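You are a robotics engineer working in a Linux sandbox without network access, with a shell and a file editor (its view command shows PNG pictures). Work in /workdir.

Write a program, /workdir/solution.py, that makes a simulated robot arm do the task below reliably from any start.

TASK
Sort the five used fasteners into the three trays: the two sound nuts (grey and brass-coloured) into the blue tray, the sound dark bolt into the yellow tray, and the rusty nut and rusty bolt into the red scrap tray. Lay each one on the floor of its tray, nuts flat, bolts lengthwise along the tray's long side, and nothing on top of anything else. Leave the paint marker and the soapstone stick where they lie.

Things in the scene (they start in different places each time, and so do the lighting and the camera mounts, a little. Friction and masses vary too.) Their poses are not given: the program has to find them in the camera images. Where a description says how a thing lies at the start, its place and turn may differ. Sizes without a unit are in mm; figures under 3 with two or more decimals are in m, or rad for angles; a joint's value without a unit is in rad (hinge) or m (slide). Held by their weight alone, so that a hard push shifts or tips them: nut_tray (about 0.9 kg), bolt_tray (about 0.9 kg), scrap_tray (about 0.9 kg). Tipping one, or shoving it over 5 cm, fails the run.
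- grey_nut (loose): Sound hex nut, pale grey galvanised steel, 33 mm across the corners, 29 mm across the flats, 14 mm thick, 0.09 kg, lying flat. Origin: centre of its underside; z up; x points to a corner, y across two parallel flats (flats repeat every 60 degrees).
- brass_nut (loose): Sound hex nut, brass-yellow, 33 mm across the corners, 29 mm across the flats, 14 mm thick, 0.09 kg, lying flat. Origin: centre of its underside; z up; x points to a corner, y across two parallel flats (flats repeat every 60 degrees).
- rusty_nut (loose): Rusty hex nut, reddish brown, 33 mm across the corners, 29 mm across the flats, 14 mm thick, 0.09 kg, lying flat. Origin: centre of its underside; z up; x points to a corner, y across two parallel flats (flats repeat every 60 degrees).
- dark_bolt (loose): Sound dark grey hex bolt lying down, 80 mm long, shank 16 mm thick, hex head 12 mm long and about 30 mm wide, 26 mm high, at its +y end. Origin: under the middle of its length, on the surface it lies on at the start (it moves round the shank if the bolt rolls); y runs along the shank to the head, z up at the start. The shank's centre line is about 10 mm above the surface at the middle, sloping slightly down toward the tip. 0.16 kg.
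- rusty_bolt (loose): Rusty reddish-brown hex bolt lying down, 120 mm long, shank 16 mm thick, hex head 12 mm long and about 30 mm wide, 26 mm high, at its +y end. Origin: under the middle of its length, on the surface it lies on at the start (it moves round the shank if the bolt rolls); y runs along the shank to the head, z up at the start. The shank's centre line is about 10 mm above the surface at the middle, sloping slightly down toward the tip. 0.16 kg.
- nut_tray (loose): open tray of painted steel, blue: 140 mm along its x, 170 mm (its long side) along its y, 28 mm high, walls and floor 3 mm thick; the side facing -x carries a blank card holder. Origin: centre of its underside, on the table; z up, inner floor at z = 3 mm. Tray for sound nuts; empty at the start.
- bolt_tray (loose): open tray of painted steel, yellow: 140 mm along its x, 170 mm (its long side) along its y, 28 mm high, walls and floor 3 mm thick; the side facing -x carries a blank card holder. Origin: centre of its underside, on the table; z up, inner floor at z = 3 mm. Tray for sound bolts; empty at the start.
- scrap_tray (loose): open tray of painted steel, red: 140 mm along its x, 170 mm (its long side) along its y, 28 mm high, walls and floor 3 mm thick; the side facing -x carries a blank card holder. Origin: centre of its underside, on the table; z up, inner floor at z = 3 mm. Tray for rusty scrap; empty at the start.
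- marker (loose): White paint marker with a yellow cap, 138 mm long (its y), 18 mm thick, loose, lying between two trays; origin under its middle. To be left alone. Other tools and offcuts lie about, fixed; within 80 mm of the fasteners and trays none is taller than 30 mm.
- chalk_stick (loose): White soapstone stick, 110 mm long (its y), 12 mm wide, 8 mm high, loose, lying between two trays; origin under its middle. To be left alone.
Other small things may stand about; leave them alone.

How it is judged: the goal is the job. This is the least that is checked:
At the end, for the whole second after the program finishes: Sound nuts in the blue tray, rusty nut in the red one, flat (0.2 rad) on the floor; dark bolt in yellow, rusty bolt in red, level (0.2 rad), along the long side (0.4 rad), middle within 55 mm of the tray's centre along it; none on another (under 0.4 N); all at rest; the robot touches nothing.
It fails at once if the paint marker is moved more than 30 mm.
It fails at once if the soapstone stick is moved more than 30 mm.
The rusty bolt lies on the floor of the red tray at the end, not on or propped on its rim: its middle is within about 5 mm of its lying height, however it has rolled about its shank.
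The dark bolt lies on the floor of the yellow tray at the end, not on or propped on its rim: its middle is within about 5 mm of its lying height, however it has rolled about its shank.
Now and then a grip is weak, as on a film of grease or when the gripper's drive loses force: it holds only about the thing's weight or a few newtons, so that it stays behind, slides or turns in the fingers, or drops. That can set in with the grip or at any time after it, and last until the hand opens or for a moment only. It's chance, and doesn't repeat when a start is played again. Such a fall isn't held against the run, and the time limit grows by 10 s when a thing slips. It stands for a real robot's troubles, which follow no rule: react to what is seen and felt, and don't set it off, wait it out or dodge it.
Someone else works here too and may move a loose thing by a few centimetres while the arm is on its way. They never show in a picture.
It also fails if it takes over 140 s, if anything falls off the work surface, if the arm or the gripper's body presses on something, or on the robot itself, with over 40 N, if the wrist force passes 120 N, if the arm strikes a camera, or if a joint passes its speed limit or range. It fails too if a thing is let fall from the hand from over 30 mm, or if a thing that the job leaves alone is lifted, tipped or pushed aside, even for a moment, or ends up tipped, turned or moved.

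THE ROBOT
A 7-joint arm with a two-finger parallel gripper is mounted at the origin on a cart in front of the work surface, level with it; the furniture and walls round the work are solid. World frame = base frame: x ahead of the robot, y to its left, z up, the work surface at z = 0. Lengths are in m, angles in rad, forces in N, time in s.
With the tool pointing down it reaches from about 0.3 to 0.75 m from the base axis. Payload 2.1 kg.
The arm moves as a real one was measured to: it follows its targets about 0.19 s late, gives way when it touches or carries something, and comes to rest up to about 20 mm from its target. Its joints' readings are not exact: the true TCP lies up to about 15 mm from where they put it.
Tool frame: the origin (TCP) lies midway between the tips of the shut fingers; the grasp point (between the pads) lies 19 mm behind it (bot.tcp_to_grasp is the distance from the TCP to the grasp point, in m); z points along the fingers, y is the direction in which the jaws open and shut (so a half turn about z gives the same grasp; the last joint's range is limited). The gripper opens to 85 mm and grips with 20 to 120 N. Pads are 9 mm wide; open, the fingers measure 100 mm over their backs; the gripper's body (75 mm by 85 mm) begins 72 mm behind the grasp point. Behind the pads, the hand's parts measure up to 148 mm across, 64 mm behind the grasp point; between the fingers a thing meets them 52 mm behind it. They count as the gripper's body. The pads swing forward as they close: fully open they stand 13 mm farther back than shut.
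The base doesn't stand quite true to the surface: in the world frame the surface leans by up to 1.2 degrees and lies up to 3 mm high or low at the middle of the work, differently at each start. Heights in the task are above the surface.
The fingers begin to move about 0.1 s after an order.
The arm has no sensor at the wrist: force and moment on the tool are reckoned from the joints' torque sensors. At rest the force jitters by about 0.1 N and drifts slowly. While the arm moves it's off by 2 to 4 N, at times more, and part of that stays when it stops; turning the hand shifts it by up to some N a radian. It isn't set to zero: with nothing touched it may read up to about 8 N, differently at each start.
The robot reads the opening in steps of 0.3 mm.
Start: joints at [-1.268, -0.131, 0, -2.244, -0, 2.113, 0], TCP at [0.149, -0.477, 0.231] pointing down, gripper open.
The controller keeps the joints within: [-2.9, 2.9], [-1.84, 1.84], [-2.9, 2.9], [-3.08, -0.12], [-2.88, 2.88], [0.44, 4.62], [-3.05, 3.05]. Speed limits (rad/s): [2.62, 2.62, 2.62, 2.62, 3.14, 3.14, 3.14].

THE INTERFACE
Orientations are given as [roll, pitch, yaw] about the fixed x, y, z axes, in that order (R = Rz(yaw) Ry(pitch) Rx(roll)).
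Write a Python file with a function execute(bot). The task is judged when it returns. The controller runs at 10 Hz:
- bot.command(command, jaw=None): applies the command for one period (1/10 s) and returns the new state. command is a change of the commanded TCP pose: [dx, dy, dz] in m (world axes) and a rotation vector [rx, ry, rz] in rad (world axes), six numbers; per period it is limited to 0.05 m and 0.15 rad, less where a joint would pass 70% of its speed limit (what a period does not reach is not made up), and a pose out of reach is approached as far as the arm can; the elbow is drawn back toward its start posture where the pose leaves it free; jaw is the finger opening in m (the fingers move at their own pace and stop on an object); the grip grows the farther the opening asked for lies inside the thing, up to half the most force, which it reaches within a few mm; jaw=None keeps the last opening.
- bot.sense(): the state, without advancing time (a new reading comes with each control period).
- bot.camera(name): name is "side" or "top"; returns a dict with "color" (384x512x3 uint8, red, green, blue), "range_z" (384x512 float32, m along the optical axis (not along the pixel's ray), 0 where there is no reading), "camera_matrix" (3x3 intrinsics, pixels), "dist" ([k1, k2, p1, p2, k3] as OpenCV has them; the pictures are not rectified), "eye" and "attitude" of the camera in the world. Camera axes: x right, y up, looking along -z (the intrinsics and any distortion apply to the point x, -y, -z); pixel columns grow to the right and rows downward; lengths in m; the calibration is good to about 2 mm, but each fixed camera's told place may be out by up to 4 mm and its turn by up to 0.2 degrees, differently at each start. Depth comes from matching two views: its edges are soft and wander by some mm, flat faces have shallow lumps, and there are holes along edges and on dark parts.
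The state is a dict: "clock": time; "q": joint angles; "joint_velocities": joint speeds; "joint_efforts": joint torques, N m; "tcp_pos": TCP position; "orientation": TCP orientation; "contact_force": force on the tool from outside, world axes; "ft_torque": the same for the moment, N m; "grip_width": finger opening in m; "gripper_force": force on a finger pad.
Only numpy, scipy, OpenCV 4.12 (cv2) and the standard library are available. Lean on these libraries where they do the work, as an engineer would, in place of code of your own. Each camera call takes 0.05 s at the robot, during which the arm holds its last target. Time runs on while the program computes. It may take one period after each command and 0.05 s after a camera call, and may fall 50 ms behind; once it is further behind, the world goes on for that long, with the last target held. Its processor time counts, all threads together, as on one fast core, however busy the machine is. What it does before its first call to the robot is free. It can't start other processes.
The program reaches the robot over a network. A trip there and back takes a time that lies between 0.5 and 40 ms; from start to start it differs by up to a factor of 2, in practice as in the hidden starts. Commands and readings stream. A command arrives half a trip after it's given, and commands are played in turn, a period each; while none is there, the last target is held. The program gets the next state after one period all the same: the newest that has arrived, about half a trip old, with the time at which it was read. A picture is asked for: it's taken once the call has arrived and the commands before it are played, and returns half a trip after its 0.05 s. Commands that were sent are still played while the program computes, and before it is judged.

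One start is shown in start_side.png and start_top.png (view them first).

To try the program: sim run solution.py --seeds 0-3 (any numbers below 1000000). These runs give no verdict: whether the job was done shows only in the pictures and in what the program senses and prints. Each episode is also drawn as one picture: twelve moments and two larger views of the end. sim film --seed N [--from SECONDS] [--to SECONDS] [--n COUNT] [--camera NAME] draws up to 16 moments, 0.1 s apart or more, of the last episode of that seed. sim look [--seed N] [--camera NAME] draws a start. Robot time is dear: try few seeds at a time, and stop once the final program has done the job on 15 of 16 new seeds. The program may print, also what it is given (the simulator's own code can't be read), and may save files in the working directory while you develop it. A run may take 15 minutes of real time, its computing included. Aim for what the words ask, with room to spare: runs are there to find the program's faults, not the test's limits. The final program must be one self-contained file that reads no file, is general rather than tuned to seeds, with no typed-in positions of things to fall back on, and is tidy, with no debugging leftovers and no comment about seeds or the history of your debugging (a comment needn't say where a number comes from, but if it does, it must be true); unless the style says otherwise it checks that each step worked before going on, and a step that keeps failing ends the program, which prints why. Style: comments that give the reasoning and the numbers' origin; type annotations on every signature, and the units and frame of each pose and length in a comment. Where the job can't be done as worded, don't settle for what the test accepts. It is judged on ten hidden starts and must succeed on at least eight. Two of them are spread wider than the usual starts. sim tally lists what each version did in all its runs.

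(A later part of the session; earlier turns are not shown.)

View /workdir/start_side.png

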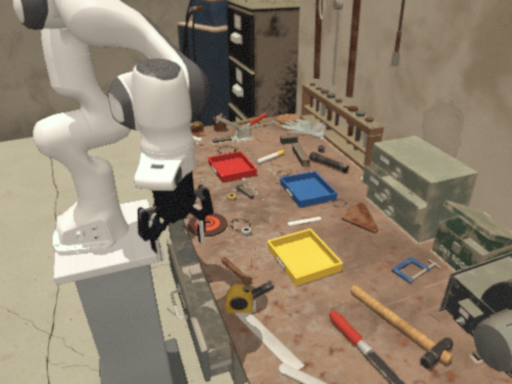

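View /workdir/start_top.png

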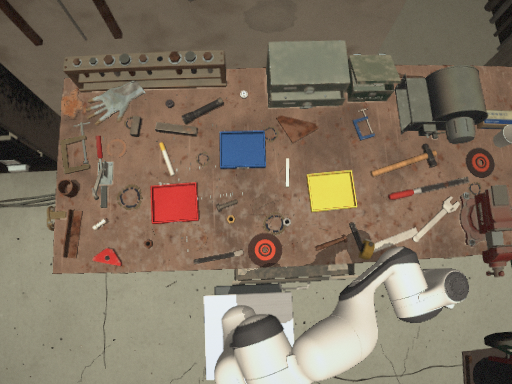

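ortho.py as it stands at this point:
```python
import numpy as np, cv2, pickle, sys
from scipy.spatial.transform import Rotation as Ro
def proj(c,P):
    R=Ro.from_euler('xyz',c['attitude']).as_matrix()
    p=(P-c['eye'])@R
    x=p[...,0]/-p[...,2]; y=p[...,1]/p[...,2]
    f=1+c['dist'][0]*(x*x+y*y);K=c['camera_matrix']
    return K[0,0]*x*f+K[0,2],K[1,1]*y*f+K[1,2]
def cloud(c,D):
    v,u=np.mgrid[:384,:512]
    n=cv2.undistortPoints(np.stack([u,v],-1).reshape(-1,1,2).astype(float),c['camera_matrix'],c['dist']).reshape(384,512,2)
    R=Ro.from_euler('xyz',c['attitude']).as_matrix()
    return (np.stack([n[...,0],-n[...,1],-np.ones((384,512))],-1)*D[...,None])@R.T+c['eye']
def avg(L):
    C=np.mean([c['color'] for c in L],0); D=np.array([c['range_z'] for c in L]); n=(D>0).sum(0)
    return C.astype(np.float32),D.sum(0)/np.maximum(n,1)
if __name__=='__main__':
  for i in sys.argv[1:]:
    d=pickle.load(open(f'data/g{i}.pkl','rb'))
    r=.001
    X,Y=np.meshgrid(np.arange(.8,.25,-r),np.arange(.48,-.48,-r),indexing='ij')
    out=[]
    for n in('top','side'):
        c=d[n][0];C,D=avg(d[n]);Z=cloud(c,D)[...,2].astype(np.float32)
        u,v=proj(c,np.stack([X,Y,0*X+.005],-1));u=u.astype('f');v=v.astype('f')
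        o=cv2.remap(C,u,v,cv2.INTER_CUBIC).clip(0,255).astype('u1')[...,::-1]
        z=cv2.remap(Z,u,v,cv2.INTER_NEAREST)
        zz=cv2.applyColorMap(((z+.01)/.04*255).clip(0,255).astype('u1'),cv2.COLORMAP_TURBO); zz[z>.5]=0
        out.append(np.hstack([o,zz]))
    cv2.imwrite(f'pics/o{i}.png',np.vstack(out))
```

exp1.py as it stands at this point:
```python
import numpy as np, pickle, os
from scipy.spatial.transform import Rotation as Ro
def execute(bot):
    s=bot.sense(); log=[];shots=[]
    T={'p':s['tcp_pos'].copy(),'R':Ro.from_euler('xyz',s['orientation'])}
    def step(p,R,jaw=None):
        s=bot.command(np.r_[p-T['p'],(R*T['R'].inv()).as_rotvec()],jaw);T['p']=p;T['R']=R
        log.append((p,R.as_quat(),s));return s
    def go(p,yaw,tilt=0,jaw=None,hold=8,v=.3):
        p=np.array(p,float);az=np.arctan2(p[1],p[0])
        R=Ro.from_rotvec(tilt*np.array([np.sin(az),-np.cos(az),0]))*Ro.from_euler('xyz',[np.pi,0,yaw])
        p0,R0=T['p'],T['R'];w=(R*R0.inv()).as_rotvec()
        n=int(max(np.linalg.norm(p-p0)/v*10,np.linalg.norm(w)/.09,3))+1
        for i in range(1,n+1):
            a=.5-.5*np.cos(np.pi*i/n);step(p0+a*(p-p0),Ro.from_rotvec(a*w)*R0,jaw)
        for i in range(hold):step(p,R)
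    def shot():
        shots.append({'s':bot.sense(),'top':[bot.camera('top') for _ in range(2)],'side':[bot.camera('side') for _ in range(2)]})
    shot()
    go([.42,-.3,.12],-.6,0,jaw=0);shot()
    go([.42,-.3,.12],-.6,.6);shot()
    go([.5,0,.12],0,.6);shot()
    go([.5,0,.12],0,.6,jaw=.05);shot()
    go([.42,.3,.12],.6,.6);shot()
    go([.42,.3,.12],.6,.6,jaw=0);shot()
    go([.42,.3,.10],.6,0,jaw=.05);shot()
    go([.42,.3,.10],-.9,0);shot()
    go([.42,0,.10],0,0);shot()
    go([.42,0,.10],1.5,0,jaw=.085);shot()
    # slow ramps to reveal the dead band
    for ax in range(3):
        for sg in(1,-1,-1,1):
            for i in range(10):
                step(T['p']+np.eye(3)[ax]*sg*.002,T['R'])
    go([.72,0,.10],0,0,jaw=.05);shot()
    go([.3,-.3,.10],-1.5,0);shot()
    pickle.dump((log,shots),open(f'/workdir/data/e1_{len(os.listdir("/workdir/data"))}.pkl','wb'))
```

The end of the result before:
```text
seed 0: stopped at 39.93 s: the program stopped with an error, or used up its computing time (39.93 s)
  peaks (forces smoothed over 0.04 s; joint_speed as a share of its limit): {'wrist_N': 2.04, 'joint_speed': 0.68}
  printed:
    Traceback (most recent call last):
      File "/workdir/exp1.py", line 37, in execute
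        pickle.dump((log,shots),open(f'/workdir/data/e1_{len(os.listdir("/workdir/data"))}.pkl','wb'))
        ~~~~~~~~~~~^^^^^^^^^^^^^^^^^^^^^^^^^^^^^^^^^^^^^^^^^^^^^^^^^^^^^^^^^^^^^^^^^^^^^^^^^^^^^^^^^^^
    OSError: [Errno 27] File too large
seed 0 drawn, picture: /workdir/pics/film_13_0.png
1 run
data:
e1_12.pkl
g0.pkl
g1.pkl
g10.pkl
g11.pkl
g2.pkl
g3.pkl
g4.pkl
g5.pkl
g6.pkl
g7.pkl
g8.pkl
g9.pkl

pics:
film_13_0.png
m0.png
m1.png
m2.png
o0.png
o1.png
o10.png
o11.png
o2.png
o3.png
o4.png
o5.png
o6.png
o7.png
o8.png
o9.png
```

```bash
cd /workdir; ls -l data/e1_12.pkl; rm data/e1_12.pkl; python3 - <<'E'
s=open('exp1.py').read()
s=s.replace("""    pickle.dump((log,shots),open(f'/workdir/data/e1_{len(os.listdir("/workdir/data"))}.pkl','wb'))""","""    d=f'/workdir/data/e1_{len(os.listdir("/workdir/data"))}';os.mkdir(d);print(d)
    pickle.dump(log,open(d+'/log.pkl','wb'))
    for i,x in enumerate(shots):pickle.dump(x,open(d+f'/s{i}.pkl','wb'))""")
open('exp1.py','w').write(s)
E
sim run exp1.py --seeds 0
```

View /workdir/pics/film_13_0.png

```text
-rw-r--r-- 1 agent agent 67108864 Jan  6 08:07 data/e1_12.pkl
seed 0: ran (41.23 s)
  peaks (forces smoothed over 0.04 s; joint_speed as a share of its limit): {'wrist_N': 2.04, 'joint_speed': 0.68}
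  printed:
    /workdir/data/e1_12
seed 0 drawn, picture: /workdir/pics/film_14_0.png
1 run
```

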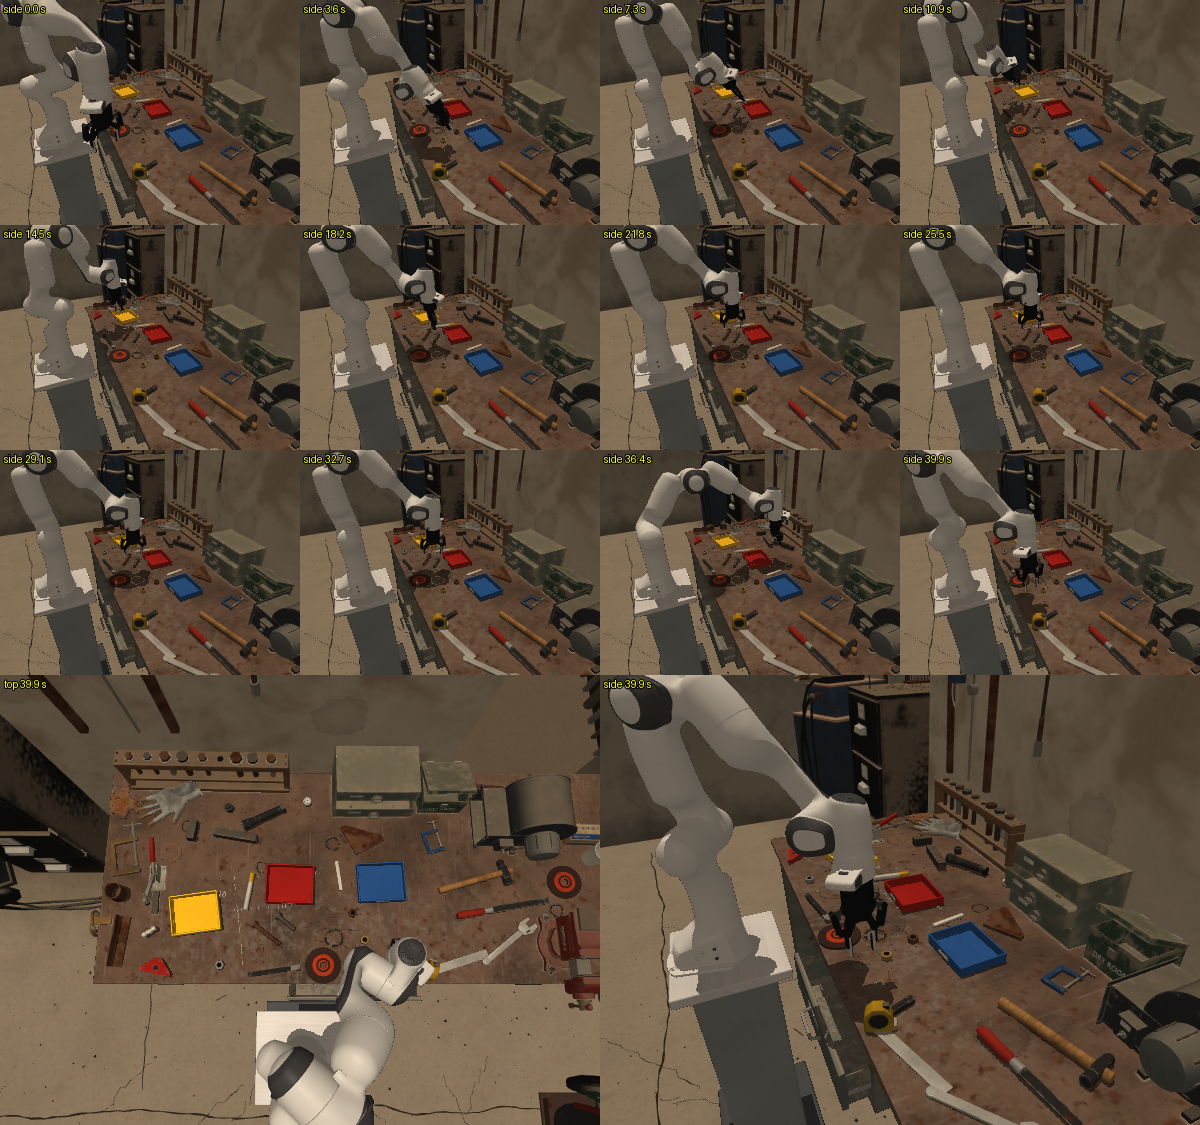

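```bash
cd /workdir; cat > v1.py <<'E'
from ortho import *
d=sys.argv[1]
rows={'top':[],'side':[]}
for i in range(1,13):
    x=pickle.load(open(f'{d}/s{i}.pkl','rb'));s=x['s'];R=Ro.from_euler('xyz',s['orientation']).as_matrix()
    for n in('top','side'):
        c=x[n][0];C,D=avg(x[n]);u,v=proj(c,s['tcp_pos']-R[:,2]*.07);u=int(u)-40;v=int(v)-40
        k=4
        a=cv2.resize((255*(C[v:v+80,u:u+80,::-1]/255)**.7).astype('u1'),None,fx=k,fy=k,interpolation=cv2.INTER_CUBIC)
        dz=-((s['tcp_pos']-R[:,2]*.07-c['eye'])@Ro.from_euler('xyz',c['attitude']).as_matrix())[2]
        b=cv2.applyColorMap(((D[v:v+80,u:u+80]-dz+.15)/.35*255).clip(0,255).astype('u1'),cv2.COLORMAP_TURBO);b[D[v:v+80,u:u+80]==0]=255
        b=cv2.resize(b,None,fx=k,fy=k,interpolation=0)
        for t in(0,.09,.17):
            pu,pv=proj(c,s['tcp_pos']-R[:,2]*t)
            for im in(a,b):cv2.circle(im,(int((pu-u+.5)*k),int((pv-v+.5)*k)),2,(0,255,0),-1)
        rows[n].append(np.hstack([a,b]))
for n in rows:cv2.imwrite(f'pics/h_{n}.png',np.vstack([np.hstack(rows[n][3*j:3*j+3]) for j in range(4)]))
E
python3 v1.py data/e1_12
cat > plot.py <<'E'
import numpy as np, cv2
def plot(t,panels,fn,W=1900,H=260):
    im=np.full((H*len(panels),W,3),255,'u1');cols=[(0,0,255),(0,160,0),(255,0,0),(0,0,0),(200,0,200),(0,180,220),(180,180,0)]
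    t=np.array(t);X=60+(t-t[0])/(t[-1]-t[0])*(W-70)
    for j,(name,Y,*lim) in enumerate(panels):
        Y=np.array(Y,float).reshape(len(t),-1);lo,hi=lim or(Y.min(),Y.max()+1e-9)
        f=lambda y:j*H+H-15-(np.clip(y,lo,hi)-lo)/(hi-lo)*(H-30)
        for g in np.linspace(lo,hi,9):
            cv2.line(im,(60,int(f(g))),(W,int(f(g))),(220,)*3);cv2.putText(im,f'{g:.3g}',(0,int(f(g))+4),0,.4,(0,0,0))
        st=1 if t[-1]-t[0]<50 else 5
        for g in range(int(t[0])+1,int(t[-1])+1,st):
            x=int(np.interp(g,t,X));cv2.line(im,(x,j*H+15),(x,j*H+H-15),(220,)*3);cv2.putText(im,str(g),(x-5,j*H+H-3),0,.4,(0,0,0))
        for k in range(Y.shape[1]):cv2.polylines(im,[np.c_[X,f(Y[:,k])].astype('i4')],False,cols[k%7],1,cv2.LINE_AA)
        cv2.putText(im,name,(70,j*H+14),0,.5,(0,0,0))
    cv2.imwrite(fn,im)
E
python3 - <<'E'
import pickle,numpy as np
from plot import plot
from scipy.spatial.transform import Rotation as Ro
L=pickle.load(open('data/e1_12/log.pkl','rb'))
t=[l[2]['clock'] for l in L];T=np.array([l[0] for l in L]);P=np.array([l[2]['tcp_pos'] for l in L])
er=[(Ro.from_euler('xyz',l[2]['orientation'])*Ro.from_quat(l[1]).inv()).as_rotvec() for l in L]
plot(t,[('p',np.c_[P,T]),('err mm',(P-T)*1e3,-24,24),('rot err',er,-.08,.08),('F',[l[2]['contact_force'] for l in L]),('w',[l[2]['grip_width'] for l in L])],'pics/p.png')
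i=[k for k in range(len(t)) if 22.5<t[k]<35.5]
plot(np.array(t)[i],[(str(a),np.c_[P[i,a],T[i,a]]*1e3) for a in range(3)],'pics/p2.png')
E
```

View /workdir/pics/h_top.png

View /workdir/pics/h_side.png

View /workdir/pics/p.png

View /workdir/pics/p2.png

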